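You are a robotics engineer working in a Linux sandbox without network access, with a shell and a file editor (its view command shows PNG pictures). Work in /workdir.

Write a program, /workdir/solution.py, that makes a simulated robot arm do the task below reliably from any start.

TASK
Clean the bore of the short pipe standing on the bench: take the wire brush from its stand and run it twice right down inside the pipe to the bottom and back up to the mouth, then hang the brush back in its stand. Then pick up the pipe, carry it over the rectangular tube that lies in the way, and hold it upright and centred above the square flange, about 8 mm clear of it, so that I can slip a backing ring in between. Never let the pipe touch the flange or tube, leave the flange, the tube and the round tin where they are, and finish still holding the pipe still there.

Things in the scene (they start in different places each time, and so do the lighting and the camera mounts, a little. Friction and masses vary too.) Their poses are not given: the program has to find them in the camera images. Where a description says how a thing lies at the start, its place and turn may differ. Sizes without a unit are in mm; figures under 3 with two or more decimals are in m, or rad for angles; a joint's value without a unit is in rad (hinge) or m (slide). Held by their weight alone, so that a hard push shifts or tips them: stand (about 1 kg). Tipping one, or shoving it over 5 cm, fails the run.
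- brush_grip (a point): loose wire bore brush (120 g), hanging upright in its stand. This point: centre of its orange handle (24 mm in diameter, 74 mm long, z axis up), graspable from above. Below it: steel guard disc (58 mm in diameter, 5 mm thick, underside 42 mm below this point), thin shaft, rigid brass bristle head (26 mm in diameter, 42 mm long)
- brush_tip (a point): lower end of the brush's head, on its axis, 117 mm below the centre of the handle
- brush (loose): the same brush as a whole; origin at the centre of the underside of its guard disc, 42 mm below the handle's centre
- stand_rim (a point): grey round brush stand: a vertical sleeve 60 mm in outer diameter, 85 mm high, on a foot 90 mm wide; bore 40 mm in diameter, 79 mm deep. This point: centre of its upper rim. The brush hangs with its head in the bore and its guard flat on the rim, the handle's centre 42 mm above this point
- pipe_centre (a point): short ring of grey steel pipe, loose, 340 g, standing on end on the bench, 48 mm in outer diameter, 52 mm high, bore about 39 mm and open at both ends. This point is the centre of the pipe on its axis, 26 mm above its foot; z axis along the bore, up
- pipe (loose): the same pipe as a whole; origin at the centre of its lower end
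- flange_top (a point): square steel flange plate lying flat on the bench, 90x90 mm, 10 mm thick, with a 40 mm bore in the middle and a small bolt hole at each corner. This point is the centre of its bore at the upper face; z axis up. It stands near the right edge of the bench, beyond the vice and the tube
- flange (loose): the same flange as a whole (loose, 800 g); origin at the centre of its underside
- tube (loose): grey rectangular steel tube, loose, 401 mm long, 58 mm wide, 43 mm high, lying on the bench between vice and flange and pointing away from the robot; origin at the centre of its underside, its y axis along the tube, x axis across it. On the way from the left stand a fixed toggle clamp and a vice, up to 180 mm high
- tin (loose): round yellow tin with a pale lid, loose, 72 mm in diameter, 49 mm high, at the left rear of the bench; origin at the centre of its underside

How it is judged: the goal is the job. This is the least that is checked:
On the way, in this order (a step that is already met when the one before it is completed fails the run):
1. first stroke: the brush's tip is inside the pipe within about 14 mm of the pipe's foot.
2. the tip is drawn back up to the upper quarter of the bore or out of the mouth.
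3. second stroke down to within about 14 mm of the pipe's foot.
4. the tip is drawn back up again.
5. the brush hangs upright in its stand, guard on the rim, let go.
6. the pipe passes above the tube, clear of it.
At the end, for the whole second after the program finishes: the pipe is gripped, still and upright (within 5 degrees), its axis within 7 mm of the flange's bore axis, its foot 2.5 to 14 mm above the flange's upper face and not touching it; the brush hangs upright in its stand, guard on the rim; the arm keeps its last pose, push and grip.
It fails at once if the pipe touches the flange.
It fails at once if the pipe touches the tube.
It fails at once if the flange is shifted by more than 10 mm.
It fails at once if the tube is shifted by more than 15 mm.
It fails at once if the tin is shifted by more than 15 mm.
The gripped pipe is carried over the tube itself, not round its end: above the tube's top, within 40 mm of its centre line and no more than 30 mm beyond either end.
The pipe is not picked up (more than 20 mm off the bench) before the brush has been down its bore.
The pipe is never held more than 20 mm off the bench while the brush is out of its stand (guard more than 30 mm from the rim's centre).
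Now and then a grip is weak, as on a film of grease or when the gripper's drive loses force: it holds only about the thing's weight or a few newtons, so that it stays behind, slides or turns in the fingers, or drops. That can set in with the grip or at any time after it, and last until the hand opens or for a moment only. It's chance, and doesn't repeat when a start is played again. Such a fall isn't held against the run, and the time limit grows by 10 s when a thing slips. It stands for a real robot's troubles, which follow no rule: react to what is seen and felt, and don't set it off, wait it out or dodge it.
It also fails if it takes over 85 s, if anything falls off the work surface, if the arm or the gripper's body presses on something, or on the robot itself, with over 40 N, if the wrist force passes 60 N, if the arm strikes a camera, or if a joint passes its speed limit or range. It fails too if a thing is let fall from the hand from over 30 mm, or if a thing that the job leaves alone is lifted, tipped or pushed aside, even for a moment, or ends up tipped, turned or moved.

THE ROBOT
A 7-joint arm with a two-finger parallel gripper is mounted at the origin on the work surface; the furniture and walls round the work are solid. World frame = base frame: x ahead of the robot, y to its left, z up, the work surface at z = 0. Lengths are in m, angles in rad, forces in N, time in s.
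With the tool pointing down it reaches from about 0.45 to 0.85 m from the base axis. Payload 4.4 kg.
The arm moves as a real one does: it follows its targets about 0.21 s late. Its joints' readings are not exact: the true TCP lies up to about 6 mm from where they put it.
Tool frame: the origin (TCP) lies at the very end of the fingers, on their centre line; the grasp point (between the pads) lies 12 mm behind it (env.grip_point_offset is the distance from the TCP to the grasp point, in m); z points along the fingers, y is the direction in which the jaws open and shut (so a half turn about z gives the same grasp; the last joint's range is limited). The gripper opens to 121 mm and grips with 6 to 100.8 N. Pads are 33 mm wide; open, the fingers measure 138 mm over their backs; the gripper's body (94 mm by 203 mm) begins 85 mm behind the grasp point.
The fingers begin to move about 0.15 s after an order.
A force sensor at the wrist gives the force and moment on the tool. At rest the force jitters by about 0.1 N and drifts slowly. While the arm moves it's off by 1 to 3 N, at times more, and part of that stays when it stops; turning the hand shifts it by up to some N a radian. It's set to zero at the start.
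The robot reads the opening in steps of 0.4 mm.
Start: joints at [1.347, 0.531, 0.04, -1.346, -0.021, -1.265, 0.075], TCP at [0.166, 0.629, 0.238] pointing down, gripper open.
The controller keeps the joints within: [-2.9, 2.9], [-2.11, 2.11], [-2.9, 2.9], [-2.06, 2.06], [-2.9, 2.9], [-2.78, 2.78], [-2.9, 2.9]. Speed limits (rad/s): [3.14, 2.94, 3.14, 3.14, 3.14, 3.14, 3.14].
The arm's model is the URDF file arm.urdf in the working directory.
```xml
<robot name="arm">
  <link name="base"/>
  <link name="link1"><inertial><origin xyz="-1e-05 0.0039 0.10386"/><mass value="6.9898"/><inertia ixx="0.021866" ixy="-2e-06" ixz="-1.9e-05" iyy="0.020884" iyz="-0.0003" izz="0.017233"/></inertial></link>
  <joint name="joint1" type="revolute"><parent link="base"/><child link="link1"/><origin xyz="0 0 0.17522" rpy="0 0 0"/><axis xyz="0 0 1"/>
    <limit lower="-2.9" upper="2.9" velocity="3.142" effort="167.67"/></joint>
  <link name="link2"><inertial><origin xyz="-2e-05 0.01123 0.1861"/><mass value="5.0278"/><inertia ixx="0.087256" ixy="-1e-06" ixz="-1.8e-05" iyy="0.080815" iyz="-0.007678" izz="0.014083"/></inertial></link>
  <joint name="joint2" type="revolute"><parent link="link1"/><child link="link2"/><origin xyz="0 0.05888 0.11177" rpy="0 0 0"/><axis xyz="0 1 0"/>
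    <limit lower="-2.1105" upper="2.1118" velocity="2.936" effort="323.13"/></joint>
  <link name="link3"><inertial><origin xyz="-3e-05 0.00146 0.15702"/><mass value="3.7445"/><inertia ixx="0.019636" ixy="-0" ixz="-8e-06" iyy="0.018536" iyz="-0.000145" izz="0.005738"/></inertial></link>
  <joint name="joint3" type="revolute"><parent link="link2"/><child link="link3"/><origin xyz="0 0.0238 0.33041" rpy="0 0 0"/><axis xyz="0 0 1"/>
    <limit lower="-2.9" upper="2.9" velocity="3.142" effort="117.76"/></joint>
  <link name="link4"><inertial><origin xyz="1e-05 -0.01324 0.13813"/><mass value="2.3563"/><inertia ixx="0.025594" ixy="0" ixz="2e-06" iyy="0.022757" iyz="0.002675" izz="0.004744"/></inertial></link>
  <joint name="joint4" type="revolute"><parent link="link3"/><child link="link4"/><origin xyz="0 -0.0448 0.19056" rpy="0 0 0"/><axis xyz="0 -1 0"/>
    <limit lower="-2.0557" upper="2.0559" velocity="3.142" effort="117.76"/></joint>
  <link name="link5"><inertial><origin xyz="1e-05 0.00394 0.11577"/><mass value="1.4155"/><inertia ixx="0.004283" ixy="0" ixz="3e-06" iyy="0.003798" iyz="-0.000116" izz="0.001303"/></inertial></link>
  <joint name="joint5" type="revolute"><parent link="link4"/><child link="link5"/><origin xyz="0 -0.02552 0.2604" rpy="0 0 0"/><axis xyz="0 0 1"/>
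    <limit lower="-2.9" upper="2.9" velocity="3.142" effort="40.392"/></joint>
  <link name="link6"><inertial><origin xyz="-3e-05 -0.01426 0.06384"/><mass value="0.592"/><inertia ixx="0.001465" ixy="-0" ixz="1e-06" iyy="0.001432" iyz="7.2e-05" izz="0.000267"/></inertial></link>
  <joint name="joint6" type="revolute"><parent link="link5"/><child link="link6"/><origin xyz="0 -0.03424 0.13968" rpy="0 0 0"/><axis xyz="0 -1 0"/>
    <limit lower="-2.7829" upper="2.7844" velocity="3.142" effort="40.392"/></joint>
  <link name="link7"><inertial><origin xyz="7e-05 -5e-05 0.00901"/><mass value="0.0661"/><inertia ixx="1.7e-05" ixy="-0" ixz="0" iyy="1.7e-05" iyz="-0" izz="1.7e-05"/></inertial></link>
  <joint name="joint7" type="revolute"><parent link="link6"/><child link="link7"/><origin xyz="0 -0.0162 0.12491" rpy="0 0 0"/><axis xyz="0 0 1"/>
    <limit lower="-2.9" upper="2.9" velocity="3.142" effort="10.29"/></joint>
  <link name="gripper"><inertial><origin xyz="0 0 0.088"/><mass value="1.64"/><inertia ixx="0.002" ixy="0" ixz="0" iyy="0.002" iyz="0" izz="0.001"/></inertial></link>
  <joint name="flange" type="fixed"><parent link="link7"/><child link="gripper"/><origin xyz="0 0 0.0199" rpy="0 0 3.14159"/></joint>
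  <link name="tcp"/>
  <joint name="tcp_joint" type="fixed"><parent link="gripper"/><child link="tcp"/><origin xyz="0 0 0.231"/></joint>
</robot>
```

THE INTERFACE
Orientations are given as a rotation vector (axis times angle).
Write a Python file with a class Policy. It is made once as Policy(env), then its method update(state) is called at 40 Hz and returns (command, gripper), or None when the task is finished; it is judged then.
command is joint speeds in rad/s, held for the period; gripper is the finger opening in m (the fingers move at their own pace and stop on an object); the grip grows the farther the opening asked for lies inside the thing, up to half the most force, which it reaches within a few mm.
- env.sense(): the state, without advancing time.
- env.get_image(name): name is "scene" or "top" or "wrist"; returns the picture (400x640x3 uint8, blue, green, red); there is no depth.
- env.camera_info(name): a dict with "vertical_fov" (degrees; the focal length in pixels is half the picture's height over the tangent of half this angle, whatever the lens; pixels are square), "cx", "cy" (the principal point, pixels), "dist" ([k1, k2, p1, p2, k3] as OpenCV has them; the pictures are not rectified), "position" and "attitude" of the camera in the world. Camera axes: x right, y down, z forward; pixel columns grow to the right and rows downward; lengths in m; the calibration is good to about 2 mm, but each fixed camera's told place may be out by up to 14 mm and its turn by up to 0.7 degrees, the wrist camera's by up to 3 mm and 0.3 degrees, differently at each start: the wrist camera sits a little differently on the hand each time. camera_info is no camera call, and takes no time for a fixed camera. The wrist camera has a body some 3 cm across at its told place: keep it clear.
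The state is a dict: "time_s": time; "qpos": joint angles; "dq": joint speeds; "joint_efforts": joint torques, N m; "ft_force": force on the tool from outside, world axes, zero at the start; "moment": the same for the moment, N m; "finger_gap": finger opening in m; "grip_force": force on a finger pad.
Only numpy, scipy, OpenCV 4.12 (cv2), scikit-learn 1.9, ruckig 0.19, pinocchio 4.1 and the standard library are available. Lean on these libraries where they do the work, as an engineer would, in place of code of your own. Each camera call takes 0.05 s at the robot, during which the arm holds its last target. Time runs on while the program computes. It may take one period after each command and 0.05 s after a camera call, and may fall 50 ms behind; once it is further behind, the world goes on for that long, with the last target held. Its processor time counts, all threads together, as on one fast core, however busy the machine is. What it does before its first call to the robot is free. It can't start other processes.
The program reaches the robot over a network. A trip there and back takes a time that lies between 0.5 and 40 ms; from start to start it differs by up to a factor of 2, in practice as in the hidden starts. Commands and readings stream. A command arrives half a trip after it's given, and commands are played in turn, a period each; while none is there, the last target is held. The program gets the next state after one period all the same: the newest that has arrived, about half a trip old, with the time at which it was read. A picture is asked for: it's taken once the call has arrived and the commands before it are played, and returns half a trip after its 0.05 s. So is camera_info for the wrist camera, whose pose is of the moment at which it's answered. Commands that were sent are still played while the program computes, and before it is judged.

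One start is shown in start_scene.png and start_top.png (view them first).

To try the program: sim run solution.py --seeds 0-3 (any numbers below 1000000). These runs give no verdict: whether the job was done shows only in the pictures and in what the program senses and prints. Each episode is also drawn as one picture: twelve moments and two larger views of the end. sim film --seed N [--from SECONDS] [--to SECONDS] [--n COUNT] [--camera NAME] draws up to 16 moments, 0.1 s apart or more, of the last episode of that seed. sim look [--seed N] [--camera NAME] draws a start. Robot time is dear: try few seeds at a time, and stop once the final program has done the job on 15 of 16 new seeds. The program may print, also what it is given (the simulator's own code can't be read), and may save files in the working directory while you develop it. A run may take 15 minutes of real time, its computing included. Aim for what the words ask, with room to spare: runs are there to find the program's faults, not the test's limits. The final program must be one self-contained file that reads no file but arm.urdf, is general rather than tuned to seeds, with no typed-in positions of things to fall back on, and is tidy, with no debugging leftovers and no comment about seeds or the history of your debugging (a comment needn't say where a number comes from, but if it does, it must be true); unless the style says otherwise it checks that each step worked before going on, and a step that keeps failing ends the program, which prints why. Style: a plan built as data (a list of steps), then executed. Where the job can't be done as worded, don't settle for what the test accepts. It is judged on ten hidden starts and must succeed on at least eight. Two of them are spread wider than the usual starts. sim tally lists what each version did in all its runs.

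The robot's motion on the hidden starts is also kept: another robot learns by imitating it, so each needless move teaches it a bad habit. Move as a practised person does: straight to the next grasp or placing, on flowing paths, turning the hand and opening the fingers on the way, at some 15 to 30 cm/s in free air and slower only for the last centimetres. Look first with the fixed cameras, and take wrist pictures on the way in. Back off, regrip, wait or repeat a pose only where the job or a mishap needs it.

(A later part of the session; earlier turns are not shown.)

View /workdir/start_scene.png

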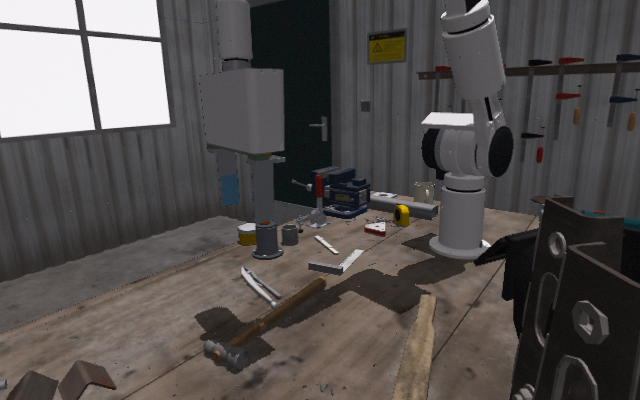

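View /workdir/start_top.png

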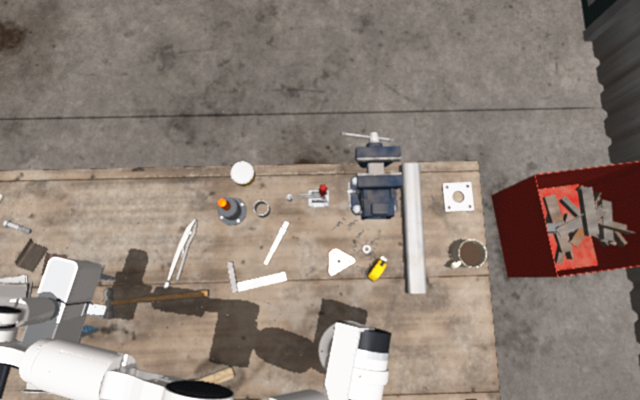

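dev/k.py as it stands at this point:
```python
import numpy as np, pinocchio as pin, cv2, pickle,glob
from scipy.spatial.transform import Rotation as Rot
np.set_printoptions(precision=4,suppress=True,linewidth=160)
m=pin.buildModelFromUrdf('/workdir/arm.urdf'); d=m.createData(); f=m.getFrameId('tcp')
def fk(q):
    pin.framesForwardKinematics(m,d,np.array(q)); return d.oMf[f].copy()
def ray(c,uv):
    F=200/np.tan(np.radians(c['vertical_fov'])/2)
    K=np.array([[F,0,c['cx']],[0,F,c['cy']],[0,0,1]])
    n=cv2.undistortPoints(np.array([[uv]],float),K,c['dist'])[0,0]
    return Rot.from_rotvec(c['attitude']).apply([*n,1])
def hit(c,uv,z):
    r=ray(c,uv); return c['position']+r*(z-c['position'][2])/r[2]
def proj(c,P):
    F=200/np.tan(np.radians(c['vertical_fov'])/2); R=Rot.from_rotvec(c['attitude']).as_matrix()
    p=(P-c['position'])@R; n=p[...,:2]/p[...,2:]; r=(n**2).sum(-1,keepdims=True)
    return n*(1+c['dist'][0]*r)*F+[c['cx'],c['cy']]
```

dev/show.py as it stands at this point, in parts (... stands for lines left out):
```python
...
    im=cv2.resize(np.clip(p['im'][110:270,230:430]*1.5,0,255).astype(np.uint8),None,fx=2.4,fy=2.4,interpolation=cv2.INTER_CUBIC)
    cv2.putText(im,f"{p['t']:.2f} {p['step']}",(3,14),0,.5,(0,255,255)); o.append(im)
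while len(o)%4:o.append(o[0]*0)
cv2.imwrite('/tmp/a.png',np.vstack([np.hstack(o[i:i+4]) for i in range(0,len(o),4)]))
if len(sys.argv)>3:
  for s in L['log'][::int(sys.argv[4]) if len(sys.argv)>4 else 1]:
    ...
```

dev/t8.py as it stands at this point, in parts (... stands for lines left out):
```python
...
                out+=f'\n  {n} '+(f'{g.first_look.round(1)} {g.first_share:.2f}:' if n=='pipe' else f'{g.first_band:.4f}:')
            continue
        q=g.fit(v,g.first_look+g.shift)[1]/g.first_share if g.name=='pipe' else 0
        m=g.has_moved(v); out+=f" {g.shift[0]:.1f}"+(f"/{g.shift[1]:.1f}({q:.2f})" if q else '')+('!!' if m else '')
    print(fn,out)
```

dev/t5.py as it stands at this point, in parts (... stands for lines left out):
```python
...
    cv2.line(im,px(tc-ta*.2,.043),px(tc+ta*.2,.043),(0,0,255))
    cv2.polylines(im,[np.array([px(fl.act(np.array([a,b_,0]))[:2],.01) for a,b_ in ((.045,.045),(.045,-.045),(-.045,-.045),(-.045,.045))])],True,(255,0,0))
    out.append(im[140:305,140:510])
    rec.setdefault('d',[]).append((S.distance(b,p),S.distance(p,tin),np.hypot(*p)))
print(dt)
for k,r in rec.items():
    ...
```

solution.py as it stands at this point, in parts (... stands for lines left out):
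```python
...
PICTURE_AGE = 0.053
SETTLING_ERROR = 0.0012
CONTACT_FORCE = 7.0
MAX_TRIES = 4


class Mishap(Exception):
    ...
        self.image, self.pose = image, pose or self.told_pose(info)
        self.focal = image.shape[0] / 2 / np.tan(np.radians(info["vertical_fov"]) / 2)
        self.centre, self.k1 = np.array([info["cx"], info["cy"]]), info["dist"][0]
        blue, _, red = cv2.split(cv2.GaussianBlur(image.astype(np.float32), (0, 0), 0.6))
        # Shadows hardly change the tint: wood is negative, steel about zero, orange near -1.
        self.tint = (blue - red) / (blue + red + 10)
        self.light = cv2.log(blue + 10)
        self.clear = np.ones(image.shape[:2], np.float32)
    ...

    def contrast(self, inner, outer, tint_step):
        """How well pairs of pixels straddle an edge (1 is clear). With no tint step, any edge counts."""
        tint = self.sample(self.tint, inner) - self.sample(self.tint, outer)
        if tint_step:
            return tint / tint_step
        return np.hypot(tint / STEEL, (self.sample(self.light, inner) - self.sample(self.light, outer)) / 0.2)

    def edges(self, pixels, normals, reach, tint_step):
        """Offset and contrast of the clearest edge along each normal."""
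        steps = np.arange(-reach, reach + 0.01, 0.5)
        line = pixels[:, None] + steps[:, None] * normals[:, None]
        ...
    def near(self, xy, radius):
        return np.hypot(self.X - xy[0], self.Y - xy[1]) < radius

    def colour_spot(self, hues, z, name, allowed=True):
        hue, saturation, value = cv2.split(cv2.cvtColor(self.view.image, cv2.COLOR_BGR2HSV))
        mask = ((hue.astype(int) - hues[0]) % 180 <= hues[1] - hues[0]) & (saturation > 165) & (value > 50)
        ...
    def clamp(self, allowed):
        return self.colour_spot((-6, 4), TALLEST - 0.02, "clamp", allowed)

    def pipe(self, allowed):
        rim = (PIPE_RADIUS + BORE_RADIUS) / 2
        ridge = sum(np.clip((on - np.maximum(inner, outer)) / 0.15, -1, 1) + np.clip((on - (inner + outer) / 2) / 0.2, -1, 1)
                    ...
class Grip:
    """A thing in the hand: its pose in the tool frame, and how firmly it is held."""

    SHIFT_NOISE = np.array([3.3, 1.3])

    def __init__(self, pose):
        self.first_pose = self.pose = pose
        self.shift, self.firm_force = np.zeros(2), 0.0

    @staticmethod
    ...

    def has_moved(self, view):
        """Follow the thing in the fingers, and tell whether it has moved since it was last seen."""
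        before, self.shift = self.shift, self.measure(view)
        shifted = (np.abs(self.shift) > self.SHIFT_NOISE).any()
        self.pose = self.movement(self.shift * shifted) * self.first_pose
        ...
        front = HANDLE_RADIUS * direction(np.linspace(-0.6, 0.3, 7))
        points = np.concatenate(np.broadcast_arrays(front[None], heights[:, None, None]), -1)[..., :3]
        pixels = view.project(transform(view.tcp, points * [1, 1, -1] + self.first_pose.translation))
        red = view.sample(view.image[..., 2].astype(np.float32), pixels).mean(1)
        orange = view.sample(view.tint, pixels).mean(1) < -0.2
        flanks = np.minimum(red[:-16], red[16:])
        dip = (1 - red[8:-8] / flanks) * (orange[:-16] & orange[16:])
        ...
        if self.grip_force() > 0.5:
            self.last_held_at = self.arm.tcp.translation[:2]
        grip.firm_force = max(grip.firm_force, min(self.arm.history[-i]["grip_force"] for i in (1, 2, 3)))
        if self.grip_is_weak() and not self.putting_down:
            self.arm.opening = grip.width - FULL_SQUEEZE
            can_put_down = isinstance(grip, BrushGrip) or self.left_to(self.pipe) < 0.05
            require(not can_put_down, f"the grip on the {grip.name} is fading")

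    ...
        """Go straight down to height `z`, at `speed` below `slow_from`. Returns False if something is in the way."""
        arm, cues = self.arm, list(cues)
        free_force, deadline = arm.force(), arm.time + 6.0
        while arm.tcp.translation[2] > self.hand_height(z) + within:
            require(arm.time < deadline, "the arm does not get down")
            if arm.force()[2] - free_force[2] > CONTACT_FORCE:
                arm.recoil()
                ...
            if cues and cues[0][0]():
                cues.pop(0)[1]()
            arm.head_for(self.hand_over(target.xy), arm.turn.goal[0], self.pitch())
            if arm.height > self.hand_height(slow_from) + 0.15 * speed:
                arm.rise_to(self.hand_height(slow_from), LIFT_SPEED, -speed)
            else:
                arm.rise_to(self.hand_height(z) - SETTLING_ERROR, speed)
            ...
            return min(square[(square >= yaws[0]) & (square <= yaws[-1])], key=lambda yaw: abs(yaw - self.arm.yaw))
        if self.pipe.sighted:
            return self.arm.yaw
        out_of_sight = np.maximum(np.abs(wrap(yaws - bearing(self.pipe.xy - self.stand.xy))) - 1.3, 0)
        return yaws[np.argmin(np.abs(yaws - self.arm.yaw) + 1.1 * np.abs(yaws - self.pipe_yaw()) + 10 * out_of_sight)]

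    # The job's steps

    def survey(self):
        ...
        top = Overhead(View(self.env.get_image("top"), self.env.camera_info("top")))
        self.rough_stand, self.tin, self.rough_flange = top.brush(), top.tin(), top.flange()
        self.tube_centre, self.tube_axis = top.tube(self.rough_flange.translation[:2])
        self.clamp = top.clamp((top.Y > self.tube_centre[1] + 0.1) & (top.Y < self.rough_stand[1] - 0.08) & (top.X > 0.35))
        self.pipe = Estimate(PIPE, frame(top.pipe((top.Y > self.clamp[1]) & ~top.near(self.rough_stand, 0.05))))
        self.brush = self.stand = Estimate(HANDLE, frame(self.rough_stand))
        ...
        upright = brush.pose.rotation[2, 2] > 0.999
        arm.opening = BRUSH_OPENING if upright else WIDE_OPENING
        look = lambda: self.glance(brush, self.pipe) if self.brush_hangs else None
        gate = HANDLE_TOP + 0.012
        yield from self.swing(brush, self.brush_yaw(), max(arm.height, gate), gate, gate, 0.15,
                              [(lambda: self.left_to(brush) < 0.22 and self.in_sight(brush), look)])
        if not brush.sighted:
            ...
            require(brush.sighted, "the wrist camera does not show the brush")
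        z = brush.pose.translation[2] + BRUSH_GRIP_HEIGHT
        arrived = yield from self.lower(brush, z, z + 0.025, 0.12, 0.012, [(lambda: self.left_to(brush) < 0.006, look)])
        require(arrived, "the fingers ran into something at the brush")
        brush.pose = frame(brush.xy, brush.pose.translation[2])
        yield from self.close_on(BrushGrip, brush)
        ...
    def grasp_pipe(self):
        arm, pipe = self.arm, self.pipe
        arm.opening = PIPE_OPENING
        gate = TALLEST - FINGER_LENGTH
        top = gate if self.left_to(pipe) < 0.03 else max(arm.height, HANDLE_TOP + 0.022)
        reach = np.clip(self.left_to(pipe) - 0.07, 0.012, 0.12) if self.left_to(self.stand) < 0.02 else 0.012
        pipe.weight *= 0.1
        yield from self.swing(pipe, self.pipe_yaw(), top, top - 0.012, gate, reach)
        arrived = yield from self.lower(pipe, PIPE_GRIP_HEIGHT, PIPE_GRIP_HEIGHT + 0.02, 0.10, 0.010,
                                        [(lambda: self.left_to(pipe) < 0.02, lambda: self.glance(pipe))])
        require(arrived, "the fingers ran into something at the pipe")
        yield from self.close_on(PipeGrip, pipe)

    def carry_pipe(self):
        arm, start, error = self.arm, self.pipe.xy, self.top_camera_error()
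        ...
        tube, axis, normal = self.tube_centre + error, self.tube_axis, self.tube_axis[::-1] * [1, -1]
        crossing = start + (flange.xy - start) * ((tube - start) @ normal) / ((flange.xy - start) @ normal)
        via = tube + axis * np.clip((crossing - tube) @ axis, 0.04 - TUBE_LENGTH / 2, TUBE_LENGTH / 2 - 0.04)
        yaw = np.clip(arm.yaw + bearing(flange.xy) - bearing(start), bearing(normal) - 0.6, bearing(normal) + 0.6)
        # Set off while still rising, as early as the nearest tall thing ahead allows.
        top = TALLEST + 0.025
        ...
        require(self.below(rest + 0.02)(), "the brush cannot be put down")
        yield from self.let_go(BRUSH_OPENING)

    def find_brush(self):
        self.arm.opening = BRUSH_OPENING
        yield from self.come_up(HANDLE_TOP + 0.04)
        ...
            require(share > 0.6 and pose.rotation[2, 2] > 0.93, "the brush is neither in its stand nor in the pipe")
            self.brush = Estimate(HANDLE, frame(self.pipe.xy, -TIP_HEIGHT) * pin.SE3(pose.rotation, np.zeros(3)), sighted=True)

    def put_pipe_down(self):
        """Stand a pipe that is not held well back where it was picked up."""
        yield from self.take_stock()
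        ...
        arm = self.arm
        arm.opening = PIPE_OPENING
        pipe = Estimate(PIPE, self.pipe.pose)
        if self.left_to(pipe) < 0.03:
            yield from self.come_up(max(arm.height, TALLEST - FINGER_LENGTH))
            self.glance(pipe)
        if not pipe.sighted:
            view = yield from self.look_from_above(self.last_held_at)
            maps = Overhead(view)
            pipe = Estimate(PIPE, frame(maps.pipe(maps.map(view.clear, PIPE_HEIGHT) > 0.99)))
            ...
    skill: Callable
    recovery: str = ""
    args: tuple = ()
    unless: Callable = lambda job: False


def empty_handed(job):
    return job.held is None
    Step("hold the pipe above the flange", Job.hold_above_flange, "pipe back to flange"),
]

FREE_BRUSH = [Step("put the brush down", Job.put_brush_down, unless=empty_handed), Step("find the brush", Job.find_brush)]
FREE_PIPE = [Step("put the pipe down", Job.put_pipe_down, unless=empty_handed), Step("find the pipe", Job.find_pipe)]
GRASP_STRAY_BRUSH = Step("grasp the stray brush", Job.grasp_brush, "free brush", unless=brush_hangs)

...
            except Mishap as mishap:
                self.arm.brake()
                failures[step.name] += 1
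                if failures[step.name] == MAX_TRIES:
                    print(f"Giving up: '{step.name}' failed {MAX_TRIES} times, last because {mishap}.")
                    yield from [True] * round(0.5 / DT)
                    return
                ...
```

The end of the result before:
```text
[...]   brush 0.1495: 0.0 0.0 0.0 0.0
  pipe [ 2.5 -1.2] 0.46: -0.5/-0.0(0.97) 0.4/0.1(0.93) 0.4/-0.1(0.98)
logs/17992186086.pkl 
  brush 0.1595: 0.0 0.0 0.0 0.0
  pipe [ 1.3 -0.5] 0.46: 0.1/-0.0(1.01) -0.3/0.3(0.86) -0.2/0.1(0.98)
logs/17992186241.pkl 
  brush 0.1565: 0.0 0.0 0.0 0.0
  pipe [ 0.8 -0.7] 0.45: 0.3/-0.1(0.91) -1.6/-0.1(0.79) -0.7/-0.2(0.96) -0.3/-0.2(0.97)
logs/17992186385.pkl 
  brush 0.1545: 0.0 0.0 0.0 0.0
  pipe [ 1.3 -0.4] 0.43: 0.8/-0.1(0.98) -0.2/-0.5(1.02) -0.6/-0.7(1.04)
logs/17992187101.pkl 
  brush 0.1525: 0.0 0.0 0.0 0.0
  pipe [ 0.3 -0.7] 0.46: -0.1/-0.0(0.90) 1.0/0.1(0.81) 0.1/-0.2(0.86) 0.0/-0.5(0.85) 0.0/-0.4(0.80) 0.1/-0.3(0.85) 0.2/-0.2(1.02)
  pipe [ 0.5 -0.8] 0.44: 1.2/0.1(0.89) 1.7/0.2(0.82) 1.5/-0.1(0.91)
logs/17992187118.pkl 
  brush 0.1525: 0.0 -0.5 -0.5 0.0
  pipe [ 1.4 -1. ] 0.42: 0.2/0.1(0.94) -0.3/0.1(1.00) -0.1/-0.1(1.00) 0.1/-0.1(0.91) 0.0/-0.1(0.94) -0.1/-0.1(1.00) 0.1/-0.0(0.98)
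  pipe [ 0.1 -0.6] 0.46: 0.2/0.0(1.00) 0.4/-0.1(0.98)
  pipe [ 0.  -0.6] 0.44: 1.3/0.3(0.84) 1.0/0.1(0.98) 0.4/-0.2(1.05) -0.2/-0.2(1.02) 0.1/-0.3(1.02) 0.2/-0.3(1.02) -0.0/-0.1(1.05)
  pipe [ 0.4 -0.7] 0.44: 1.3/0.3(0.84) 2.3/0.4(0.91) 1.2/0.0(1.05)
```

```bash
cd /workdir; python3 - <<'E'
s=open('solution.py').read()
def between(a,b,new):
    global s
    i=s.index(a); j=s.index(b,i) if b else len(s); s=s[:i]+new+s[j:]
def rep(a,b):
    global s
    assert s.count(a)==1,(a,s.count(a)); s=s.replace(a,b)
between("        tint = self.sample(self.tint, inner)","    def edges",'''        if tint_step:
            return (self.sample(self.tint, inner) - self.sample(self.tint, outer)) / tint_step
        step = self.sample(self.colour, inner) - self.sample(self.colour, outer)
        return np.hypot(step.mean(-1) / 10, (step[..., 0] - step[..., 2]) / 6)

''')
rep('''        blue, _, red = cv2.split(cv2.GaussianBlur(image.astype(np.float32), (0, 0), 0.6))
''','''        self.colour = cv2.GaussianBlur(image.astype(np.float32), (0, 0), 0.6)
        blue, _, red = cv2.split(self.colour)
''')
rep("view.sample(view.image[..., 2].astype(np.float32), pixels).mean(1)","view.sample(view.colour, pixels)[..., 2].mean(1)")
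open('solution.py','w').write(s)
E
cd dev; python3 t8.py 7 | grep pipe; python3 - <<'E'
import sys; sys.path.insert(0,'/workdir')
from k import *
import solution as S
L=pickle.load(open('logs/17992185396.pkl','rb'))
for p in L['pics']:
    if p['gap']<.03:
        tcp=pin.SE3(p['tcp']); v=S.WristView(p['im'],L['infos']['wrist'],tcp.inverse()*pin.SE3(p['pose']),tcp,p['gap'],0)
        print(S.BrushGrip(pin.SE3(np.diag([1.,-1,-1]),np.array([0,0,.113])),v).first_band, v.tint[228:250:2,333])
E
```

```text
  pipe [ 1.6 -0.9] 0.40: 1.7/0.0(1.00) 3.2/0.3(1.12) 2.6/0.1(1.16)
  pipe [ 2.4 -0.8] 0.45: 1.0/0.0(1.00)
  pipe [ 1.8 -0.7] 0.46: -0.4/-0.1(0.93) -1.1/-0.1(0.83) -0.7/-0.1(0.81)
  pipe [ 3.1 -0.5] 0.45: -0.8/-0.1(0.93) -3.3/0.0(0.86) -0.8/-0.1(0.98) 2.6/0.4(1.00)!! 2.9/0.4(1.05)
  pipe [ 1.7 -0.7] 0.45: 0.4/0.2(0.96) -0.4/0.1(0.95) 0.0/-0.0(1.00)
  pipe [ 1.6 -0.8] 0.41: 0.6/-0.0(1.00) 0.6/-0.1(0.98) 0.4/-0.2(0.98)
  pipe [ 2.  -0.8] 0.45: -0.0/-0.1(0.84) 0.3/0.2(0.97) 3.0/0.8(0.91)
  pipe [ 0.8 -0.6] 0.46: 0.4/-0.1(0.94) 1.3/0.1(0.87) 0.7/-0.0(0.85)
  pipe [ 3.1 -0.9] 0.44: -0.2/-0.1(0.99) 0.1/0.1(0.96) 0.1/-0.1(0.94)
  pipe [ 1.8 -0.5] 0.46: -0.4/0.1(1.00) -0.7/0.5(0.86) -0.6/0.2(1.02)
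  pipe [ 1.1 -0.5] 0.43: 0.5/-0.1(0.93) -1.8/-0.1(0.84) -0.7/-0.1(0.98) -0.4/-0.2(0.96)
  pipe [ 1.8 -0.5] 0.46: 0.6/0.1(0.88) -0.7/-0.2(0.92) -1.1/-0.4(0.86)
  pipe [ 0.4 -0.6] 0.47: -0.0/-0.1(0.92) 0.3/0.1(0.92) -0.2/-0.2(0.93) -0.1/-0.3(0.97) -0.2/-0.4(0.83) -0.2/-0.3(0.85) 0.0/-0.1(0.97)
  pipe [ 0.7 -0.6] 0.45: 1.0/-0.0(0.95) 0.8/0.1(0.88) 1.0/-0.1(0.95)
  pipe [ 1.6 -0.9] 0.41: 0.2/0.1(0.99) -0.7/0.2(0.93) -0.3/-0.1(0.96) 0.1/-0.0(0.92) 0.0/-0.1(0.94) -0.2/-0.1(0.94) 0.1/-0.0(0.98)
  pipe [ 0.4 -0.5] 0.43: 0.2/0.0(1.04) 0.5/-0.1(1.02)
  pipe [ 0.4 -0.5] 0.44: 0.9/0.2(0.88) 1.0/0.2(0.96) 0.4/-0.1(1.02) -0.4/-0.1(0.98) -0.1/-0.2(0.95) 0.1/-0.2(0.96) 0.0/-0.1(1.05)
  pipe [ 0.7 -0.6] 0.42: 1.3/0.4(0.85) 2.0/0.5(0.93) 5.0/1.3(0.86)
0.158 [-0.3299 -0.3123 -0.2017 -0.1932 -0.309  -0.3643 -0.4398 -0.4701 -0.4622 -0.4863 -0.488 ]
0.1565 [-0.3294 -0.2862 -0.1671 -0.2326 -0.313  -0.3895 -0.4436 -0.4582 -0.4727 -0.49   -0.493 ]
0.1565 [-0.3192 -0.288  -0.1678 -0.233  -0.3228 -0.3878 -0.4343 -0.4607 -0.4822 -0.478  -0.4927]
0.157 [-0.3235 -0.2882 -0.1635 -0.2161 -0.323  -0.3964 -0.4532 -0.4613 -0.4971 -0.4964 -0.5   ]
```

```bash
cd /workdir; python3 - <<'E'
s=open('solution.py').read()
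def between(a,b,new):
    global s
    i=s.index(a); j=s.index(b,i) if b else len(s); s=s[:i]+new+s[j:]
def rep(a,b):
    global s
    assert s.count(a)==1,(a,s.count(a)); s=s.replace(a,b)
between("        if tint_step:\n","    def edges",'''        tint = self.sample(self.tint, inner) - self.sample(self.tint, outer)
        if tint_step:
            return tint / tint_step
        return np.hypot(tint / STEEL, (self.sample(self.light, inner) - self.sample(self.light, outer)) / 0.2)

''')
rep('''        self.colour = cv2.GaussianBlur(image.astype(np.float32), (0, 0), 0.6)
        blue, _, red = cv2.split(self.colour)
''','''        blue, _, self.red = cv2.split(cv2.GaussianBlur(image.astype(np.float32), (0, 0), 0.6))
''')
rep("(blue - red) / (blue + red + 10)","(blue - self.red) / (blue + self.red + 10)")
rep("view.sample(view.colour, pixels)[..., 2].mean(1)","view.sample(view.red, pixels).mean(1)")
rep('''    SHIFT_NOISE = np.array([3.3, 1.3])

''','')
rep("self.shift, self.firm_force = np.zeros(2), 0.0","self.shift, self.firm_force, self.faded = np.zeros(2), 0.0, False")
between("        before, self.shift = self.shift","    @property\n    def pitch",'''        shift = self.measure(view)
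        least = np.array([2.5, 1.2]) if self.faded else np.array([5.0, 2.0])
        if (np.abs(shift - self.shift) < least).all():
            return False
        self.shift, self.pose = shift, self.movement(shift) * self.first_pose
        return True

''')
rep('''        if self.grip_is_weak() and not self.putting_down:
''','''        if self.grip_is_weak() and not self.putting_down:
            grip.faded = True
''')
rep("pixels).mean(1) < -0.2","pixels).mean(1) < -0.17")
between("        if self.left_to(pipe) < 0.03:\n            yield from self.come_up","        if not pipe.sighted:\n            view = yield",'''        if self.left_to(pipe) < 0.03:
            yield from self.until(lambda: arm.state["finger_gap"] > PIPE_OPENING - 0.003, 1.5, "the fingers do not open")
            self.glance(pipe)
''')
between("        gate = TALLEST - FINGER_LENGTH\n","        arrived = yield from self.lower(pipe",'''        pipe.weight *= 0.1
        if self.left_to(pipe) > 0.008:
            gate = TALLEST - FINGER_LENGTH
            top = gate if self.left_to(pipe) < 0.03 else max(arm.height, HANDLE_TOP + 0.022)
            reach = np.clip(self.left_to(pipe) - 0.07, 0.012, 0.12) if self.left_to(self.stand) < 0.02 else 0.012
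            yield from self.swing(pipe, self.pipe_yaw(), top, top - 0.012, gate, reach)
''')
open('solution.py','w').write(s)
E
cd dev; sed -i 's/m=g.has_moved(v); out+=f" {g.shift\[0\]:.1f}"+(f"\/{g.shift\[1\]:.1f}/x=g.measure(v); m=g.has_moved(v); out+=f" {x[0]:.1f}"+(f"\/{x[1]:.1f}/' t8.py; python3 t8.py 7 | grep pipe
cat > t9.py <<'E'
import sys; sys.path.insert(0,'/workdir')
from k import *
import matplotlib; matplotlib.use('Agg'); import matplotlib.pyplot as P
E
python3 t9.py
cat > plot.py <<'E'
from k import *
import sys
o=[]
for fn in sys.argv[1:]:
    L=pickle.load(open(fn,'rb')); t=np.array([s['time_s'] for s in L['log']]); p=np.array([s['tcp'] for s in L['log']]); q=np.array([s['qpos'] for s in L['log']])
    im=np.full((300,1800,3),255,np.uint8); v=np.linalg.norm(np.gradient(p,t,axis=0),axis=1)
    yaw=np.unwrap([np.arctan2(*fk(x).rotation[1::-1,0]) for x in q])
    k=1400/t[-1]
    for y,c in ((v*700,(0,0,255)),(p[:,2]*1000,(255,0,0)),(150+yaw*45,(0,160,0))): cv2.polylines(im,[np.c_[t*k,295-y].astype(np.int32)],False,c)
    for pc in L['pics']: cv2.line(im,(int(pc['t']*k),285),(int(pc['t']*k),299),(0,0,0))
    cv2.polylines(im,[np.c_[1640-p[:,1]*330,290-p[:,0]*330].astype(np.int32)],False,(0,0,0)); o.append(im)
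cv2.imwrite('/tmp/a.png',np.vstack(o))
E
python3 plot.py logs/17992185026.pkl logs/17992184871.pkl logs/17992184854.pkl logs/17992186086.pkl logs/17992186241.pkl logs/17992185722.pkl
```

View /tmp/a.png

```text
  pipe [ 1.3 -1. ] 0.41: 1.5/-0.1(1.00) 2.7/0.1(1.04) 1.6/-0.2(1.11)
  pipe [ 2.2 -0.9] 0.45: 0.9/0.1(0.98)
  pipe [ 1.5 -0.7] 0.46: -0.1/-0.2(0.90) -0.4/-0.1(0.85) -0.3/-0.1(0.90)
  pipe [ 2.1 -0.8] 0.46: 0.4/0.1(0.90) -1.4/0.3(0.81) 0.4/0.2(0.97) 3.5/0.7(0.97) 3.4/0.6(0.93)
  pipe [ 1.1 -0.9] 0.45: 0.3/0.1(0.96) -0.2/-0.0(0.93) 0.3/-0.0(1.02)
  pipe [ 1.6 -0.9] 0.42: 0.6/-0.1(1.02) -0.1/-0.2(0.96) -0.2/-0.3(1.06)
  pipe [ 1.9 -1. ] 0.46: -0.1/0.0(0.81) 0.1/0.1(0.95) -0.4/-0.2(0.85)
  pipe [ 0.3 -0.8] 0.46: 0.5/-0.1(0.92) 1.2/0.0(0.85) 0.3/-0.1(0.88)
  pipe [ 2.5 -1.2] 0.46: -0.5/-0.0(0.97) 0.5/0.1(0.93) 0.3/-0.2(0.98)
  pipe [ 1.3 -0.5] 0.46: 0.1/-0.0(1.01) -0.4/0.3(0.86) -0.1/0.0(1.00)
  pipe [ 0.8 -0.7] 0.45: 0.3/-0.1(0.91) -1.6/-0.1(0.81) -0.4/-0.2(0.96) -0.2/-0.2(0.96)
  pipe [ 1.3 -0.4] 0.43: 0.8/-0.1(0.98) -0.4/-0.5(1.02) -0.4/-0.5(1.04)
  pipe [ 0.3 -0.7] 0.46: -0.1/-0.0(0.90) 1.0/0.1(0.83) -0.1/-0.2(0.85) 0.0/-0.4(0.86) -0.0/-0.3(0.83) 0.1/-0.2(0.86) 0.2/-0.1(1.02)
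  pipe [ 0.5 -0.8] 0.44: 1.2/0.1(0.89) 1.4/0.2(0.86) 1.0/-0.2(0.90)
  pipe [ 1.4 -1. ] 0.42: 0.2/0.1(0.94) -0.4/0.1(1.00) -0.0/-0.1(0.96) 0.1/-0.0(0.93) 0.1/-0.1(0.98) -0.1/-0.1(1.00) 0.1/-0.0(1.00)
  pipe [ 0.1 -0.6] 0.46: 0.2/0.0(1.00) 0.4/-0.1(0.98)
  pipe [ 0.  -0.6] 0.44: 1.3/0.3(0.84) 0.7/0.0(0.98) 0.1/-0.3(1.02) -0.4/-0.2(1.00) 0.1/-0.2(1.02) 0.2/-0.2(1.02) -0.1/-0.1(1.05)
  pipe [ 0.4 -0.7] 0.44: 1.3/0.3(0.84) 0.2/-0.1(0.96) 0.2/-0.2(1.02)
Traceback (most recent call last):
  File "/workdir/dev/t9.py", line 3, in <module>
    import matplotlib; matplotlib.use('Agg'); import matplotlib.pyplot as P
    ^^^^^^^^^^^^^^^^^
ModuleNotFoundError: No module named 'matplotlib'
```

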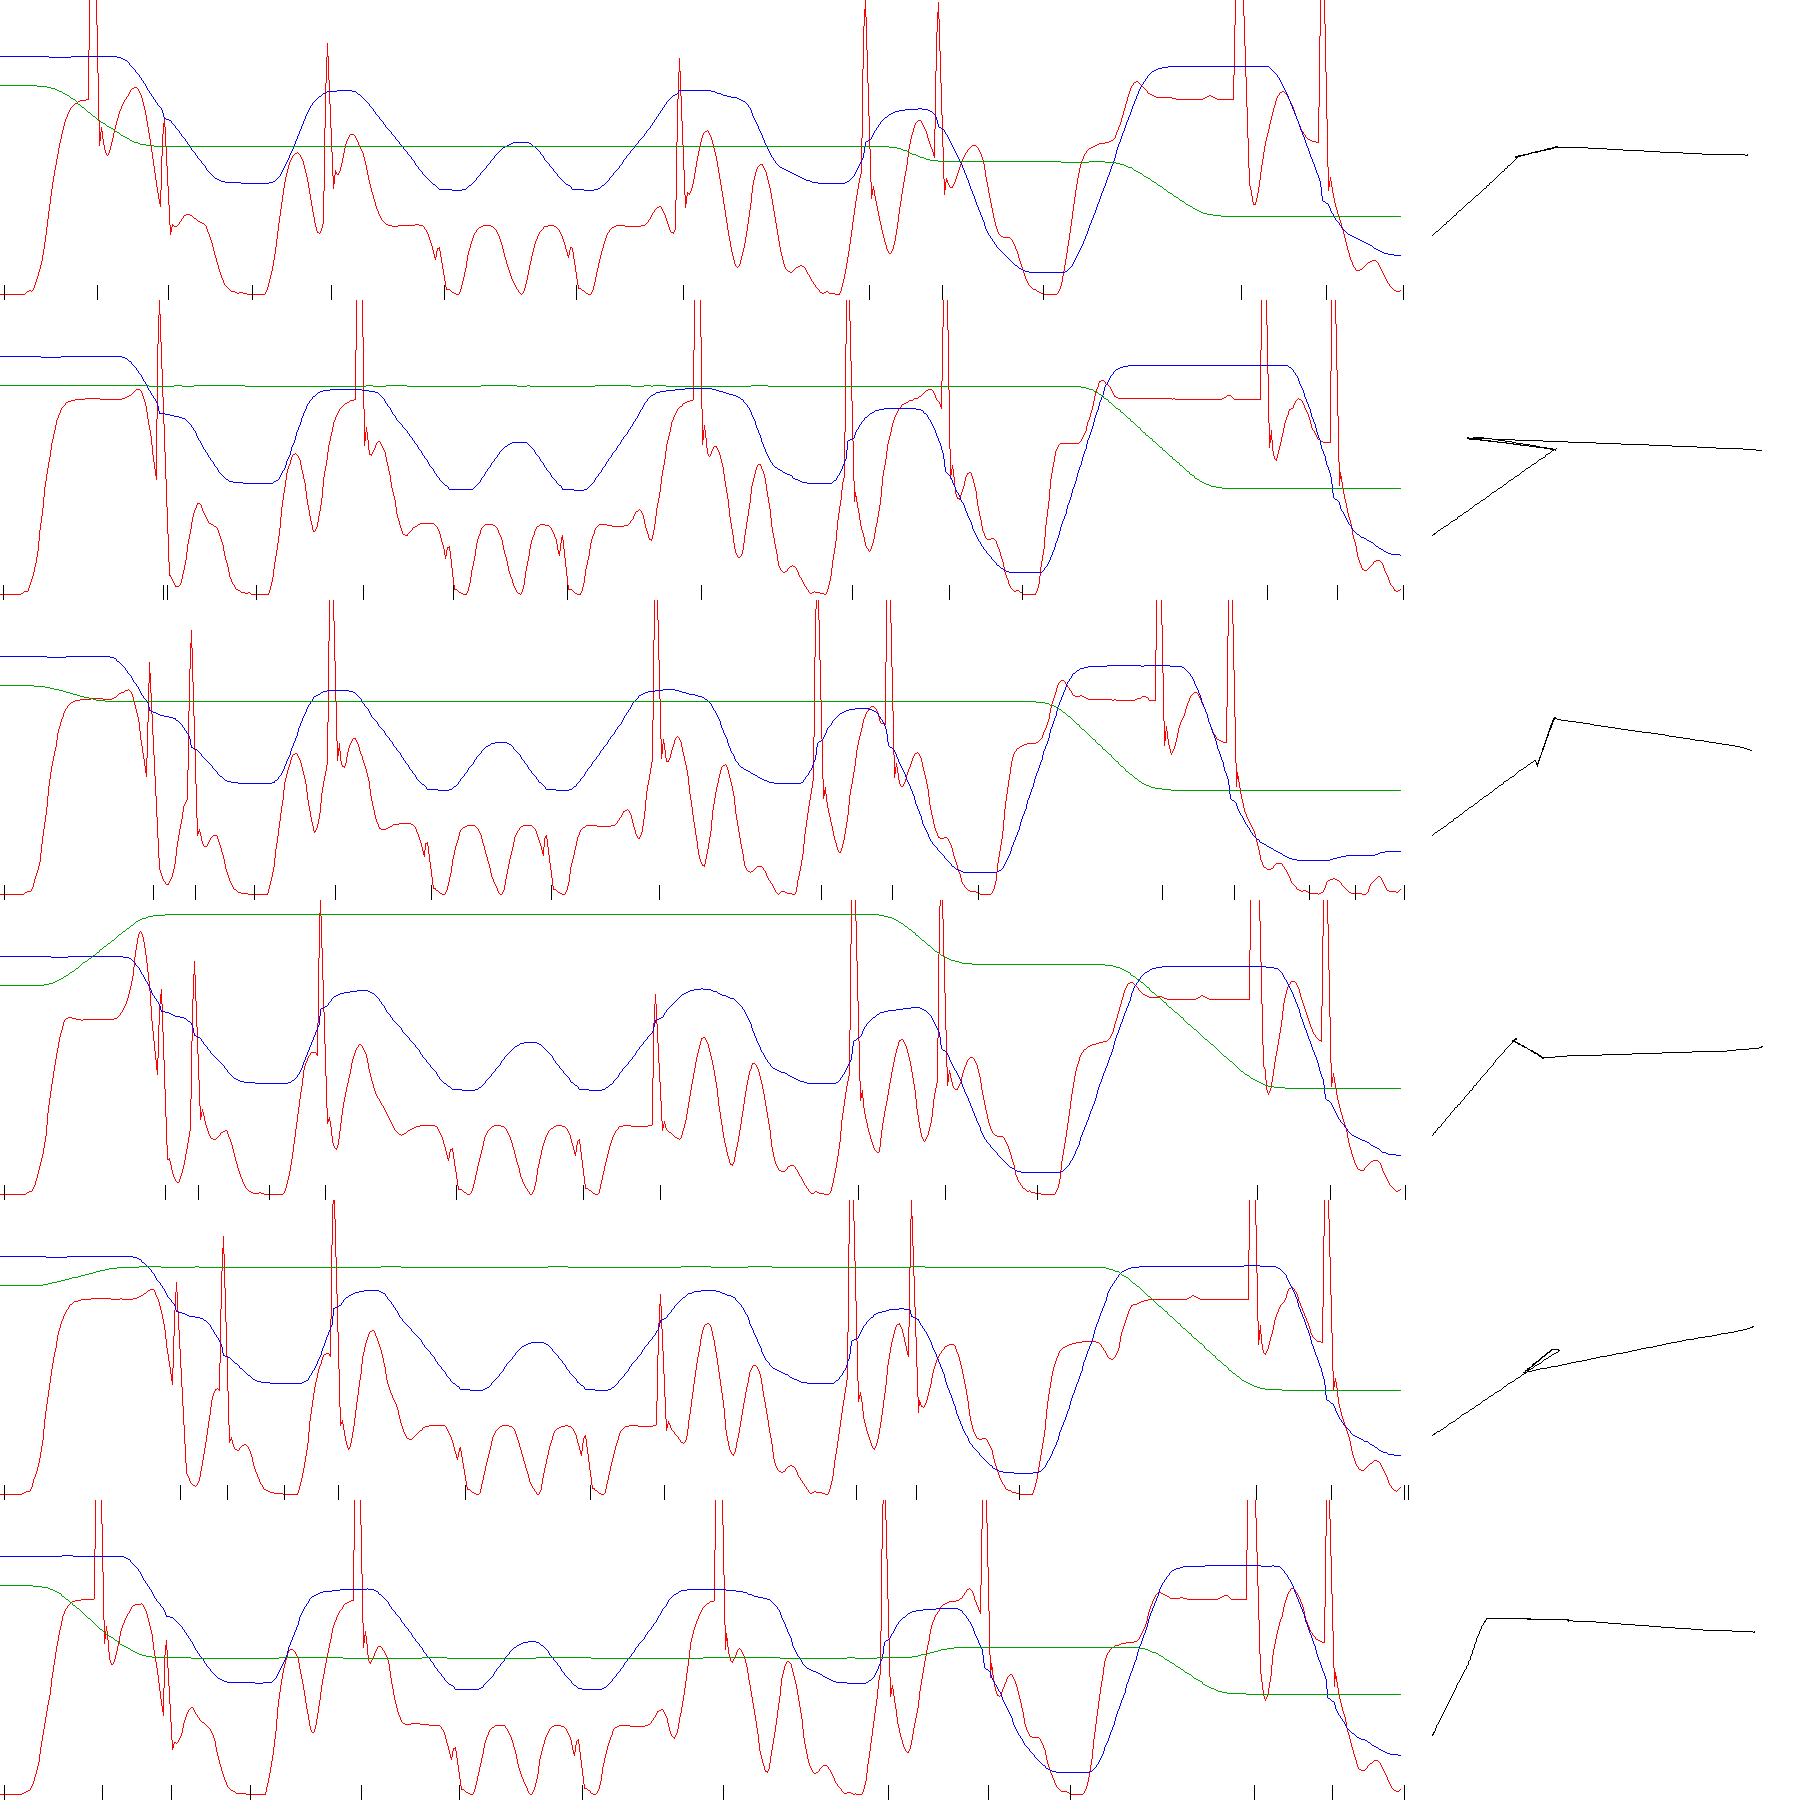

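```bash
cd /workdir; python3 - <<'E'
s=open('solution.py').read()
def between(a,b,new):
    global s
    i=s.index(a); j=s.index(b,i) if b else len(s); s=s[:i]+new+s[j:]
def rep(a,b):
    global s
    assert s.count(a)==1,(a,s.count(a)); s=s.replace(a,b)
rep('''        while arm.tcp.translation[2] > self.hand_height(z) + within:
''','''        fast = arm.height > self.hand_height(slow_from) + 0.15 * speed
        while arm.tcp.translation[2] > self.hand_height(z) + within:
''')
rep('''            if arm.height > self.hand_height(slow_from) + 0.15 * speed:
''','''            fast = fast and arm.height > self.hand_height(slow_from) + 1.5 * DT * speed
            if fast:
''')
between("        gate = HANDLE_TOP + 0.012\n","        require(arrived, \"the fingers ran into something at the brush",'''        gate, yaw = HANDLE_TOP + 0.012, self.brush_yaw()
        yield from self.swing(brush, yaw, max(arm.height, gate), gate, gate, 0.15,
                              [(lambda: self.left_to(brush) < 0.22 and self.in_sight(brush), look)])
        if not brush.sighted:
            yield from self.until(lambda: self.left_to(brush) < 0.02, 2.0, "the arm does not get above the brush")
            look()
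            require(brush.sighted, "the wrist camera does not show the brush")
            yield from self.swing(brush, yaw, gate, gate - 0.01, gate, 0.15)
        z = brush.pose.translation[2] + BRUSH_GRIP_HEIGHT
        arrived = yield from self.lower(brush, z, z + 0.025, 0.12, 0.012, [(self.below(gate - 0.003), look)])
''')
between("        out_of_sight = np.maximum","    # The job's steps",'''        pipe_hidden = np.maximum(np.abs(wrap(yaws - bearing(self.pipe.xy - self.stand.xy))) - 1.3, 0)
        brush_hidden = np.abs(wrap(yaws - bearing(self.stand.xy - self.arm.across.position))) > 1.4
        turning = np.abs(yaws - self.arm.yaw) + 1.1 * np.abs(yaws - self.pipe_yaw())
        return yaws[np.argmin(turning + 10 * pipe_hidden + 1.5 * brush_hidden)]

''')
rep("bearing(normal) - 0.6, bearing(normal) + 0.6","bearing(normal) - 0.45, bearing(normal) + 0.45")
between("    def find_brush","    def put_pipe_down",'''    def sees_brush_in_pipe(self, view):
        self.pipe.update(view)
        pose, share = locate_leaning_brush(view, self.pipe.xy)
        if share < 0.6 or pose.rotation[2, 2] < 0.93:
            return False
        self.brush = Estimate(HANDLE, pin.SE3(pose.rotation, np.r_[self.pipe.xy, -TIP_HEIGHT]), sighted=True)
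        return True

    def find_brush(self):
        """Look for the brush from where the hand is, then from above the stand and the pipe."""
        self.arm.opening = BRUSH_OPENING
        yield from self.come_up(max(self.arm.height, HANDLE_TOP + 0.03))
        if not self.stand.sighted:
            return
        for place in (None, self.stand.xy, self.pipe.xy):
            view = self.picture() if place is None else (yield from self.look_from_above(place))
            self.brush_hangs = self.sees_brush_hanging(view)
            if self.brush_hangs or self.sees_brush_in_pipe(view):
                return
        raise Mishap("the brush has fallen over, outside its stand and the pipe")

''')
rep("    unless: Callable = lambda job: False\n","    unless: Callable = lambda job: False\n    tries: int = 4\n")
rep("MAX_TRIES = 4\n","")
rep("== MAX_TRIES:","== step.tries:")
rep("failed {MAX_TRIES} times","failed {step.tries} times")
rep('Step("find the brush", Job.find_brush)','Step("find the brush", Job.find_brush, tries=2)')
rep('Step("find the pipe", Job.find_pipe)','Step("find the pipe", Job.find_pipe, tries=2)')
between("    def colour_spot","    def pipe(self",'''    def colour_spot(self, greenness, z, name, allowed=True):
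        """The reddest spot of a hue, which is told by where its green lies between its blue and its red."""
        blue, green, red = cv2.split(self.view.image.astype(np.float32))
        hue = (green - blue) / np.maximum(red - blue, 1)
        strength = np.maximum((red - blue) / (red + blue + 30) - 0.25, 0) * (greenness[0] < hue) * (hue < greenness[1])
        return self.best(cv2.GaussianBlur(self.map(strength, z), (0, 0), 2.5), 0.04, name, allowed)

    def brush(self):
        return self.colour_spot((0.2, 0.7), HANDLE_TOP - 0.015, "brush", self.Y > 0)

    def clamp(self, allowed):
        return self.colour_spot((-0.2, 0.17), TALLEST - 0.02, "clamp", allowed)

''')
rep("(top.Y < self.rough_stand[1] - 0.08) & (top.X > 0.35)","(top.Y < self.rough_stand[1] - 0.05) & (top.X > 0.35)")
open('solution.py','w').write(s)
E
seq 48 191 | xargs -P1 -I{} sh -c 'p=$(sim look --seed {} --camera top | cut -d" " -f2); mv $p dev/top/{}.png'
cd dev; python3 - <<'E'
s=open('t5.py').read()
s=s.replace("    rec.setdefault('d'","""    J=S.Job(None,A); J.stand=S.Estimate(None,S.frame(b)); J.rough_stand=b; J.pipe=S.Estimate(None,S.frame(p)); J.tin=tin; J.clamp=cl; J.brush=J.stand
    y0=J.brush_yaw(); A.turn.position[0]=y0; y1=J.pipe_yaw(); A.turn.position[0]=1.31
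    half=.0425; fg=np.array([[.0165,half],[-.0165,half],[-.0165,-half],[.0165,-half]])
    clr=min(-cv2.pointPolygonTest((S.BODY_OUTLINE if h>.119 else fg).astype(np.float32),tuple((pl-p)@A.attitude(y1)[:2,:2]),True)-r for pl,r,h in J.obstacles())
    rec.setdefault('yaw',[]).append((clr,abs(y1-y0),abs(y0-1.31),y0))
    rec.setdefault('tubegeo',[]).append((S.distance(fl.translation,tc),tc[0],tc[1],S.bearing(ta)))
    rec.setdefault('clamppos',[]).append(cl)
    rec.setdefault('d'""").replace("out=[]","out=[]; import os; os.chdir('/workdir'); A=S.Arm(); A.start(D['state']); os.chdir('dev')")
s+="\nprint(np.sort(np.array(rec['yaw'])[:,0])[:12], np.argsort(np.array(rec['yaw'])[:,0])[:12],np.array(rec['yaw']).mean(0))\nfor k in (0,1,2): print(np.argsort(np.array(rec['d'])[:,k])[:5])\nprint(np.argsort(-np.array(rec['d'])[:,2])[:5])"
open('t5.py','w').write(s)
E
python3 t5.py; python3 - <<'E'
from k import *
r=[]
for fn in sorted(glob.glob('logs/*'))[11:]:
    for s in pickle.load(open(fn,'rb'))['log'][100::20]:
        T=fk(s['qpos']); y=np.arctan2(T.rotation[1,0],T.rotation[0,0]); b=np.arctan2(T.translation[1],T.translation[0])
        r.append(((s['qpos'][6]+y-b+np.pi)%(2*np.pi)-np.pi,*s['qpos']))
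r=np.array(r); print(r.min(0),r.max(0))
E
```

```text
0.24161672592163086
brush [0.1437 0.0021] [0.516  0.0878] 0.120310806 [144 185  98  54]
tin [0.9294 0.4886] [1.   0.74] 0.2600187 [130 156 184 145]
flange [0.987  0.5614] [1.     0.7525] 0.24746436 [141  27  22  24]
clamp [0.0634 0.    ] [0.2162 0.    ] 0.06342774 [ 71  79 190 177]
pipe [0.5305 0.3461] [0.9872 0.4675] 0.12213424 [111 132 173 101]
yaw [ 0.0047  0.0001  0.0007 -0.8987] [0.1614 2.2316 2.2087 2.8091] -2.2080647937091435 [ 60  49   2 108]
tubegeo [ 0.102   0.3067 -0.2748 -0.3491] [ 0.2163  0.401  -0.1741  0.1745] -0.29304397609736105 [ 91 146  10 102]
clamppos [0.456 0.062] [0.498 0.098] 0.36099999999999954 [141  80 106  97]
d [0.0927 0.0841 0.4525] [0.3585 0.3231 0.7485] -0.11886967137234461 [152  25 137 140]
[0.0047 0.0048 0.0127 0.0144 0.0149 0.0182 0.0196 0.0202 0.0212 0.0212 0.0217 0.0219] [ 49 111 189 115 146  84  87   8 165  57 121  18] [0.0509 0.2035 0.6975 0.7981]
[108  60  25 186  12]
[189  84  26  50  68]
[112 133 163  41 190]
[191 180 158 132  82]
[-0.3847 -0.3847  0.2204 -0.451  -1.9026  0.1111 -1.2848 -2.4762] [-0.0176  1.1818  0.9445 -0.4148 -1.1369  0.4854 -0.6089  2.0249]
```

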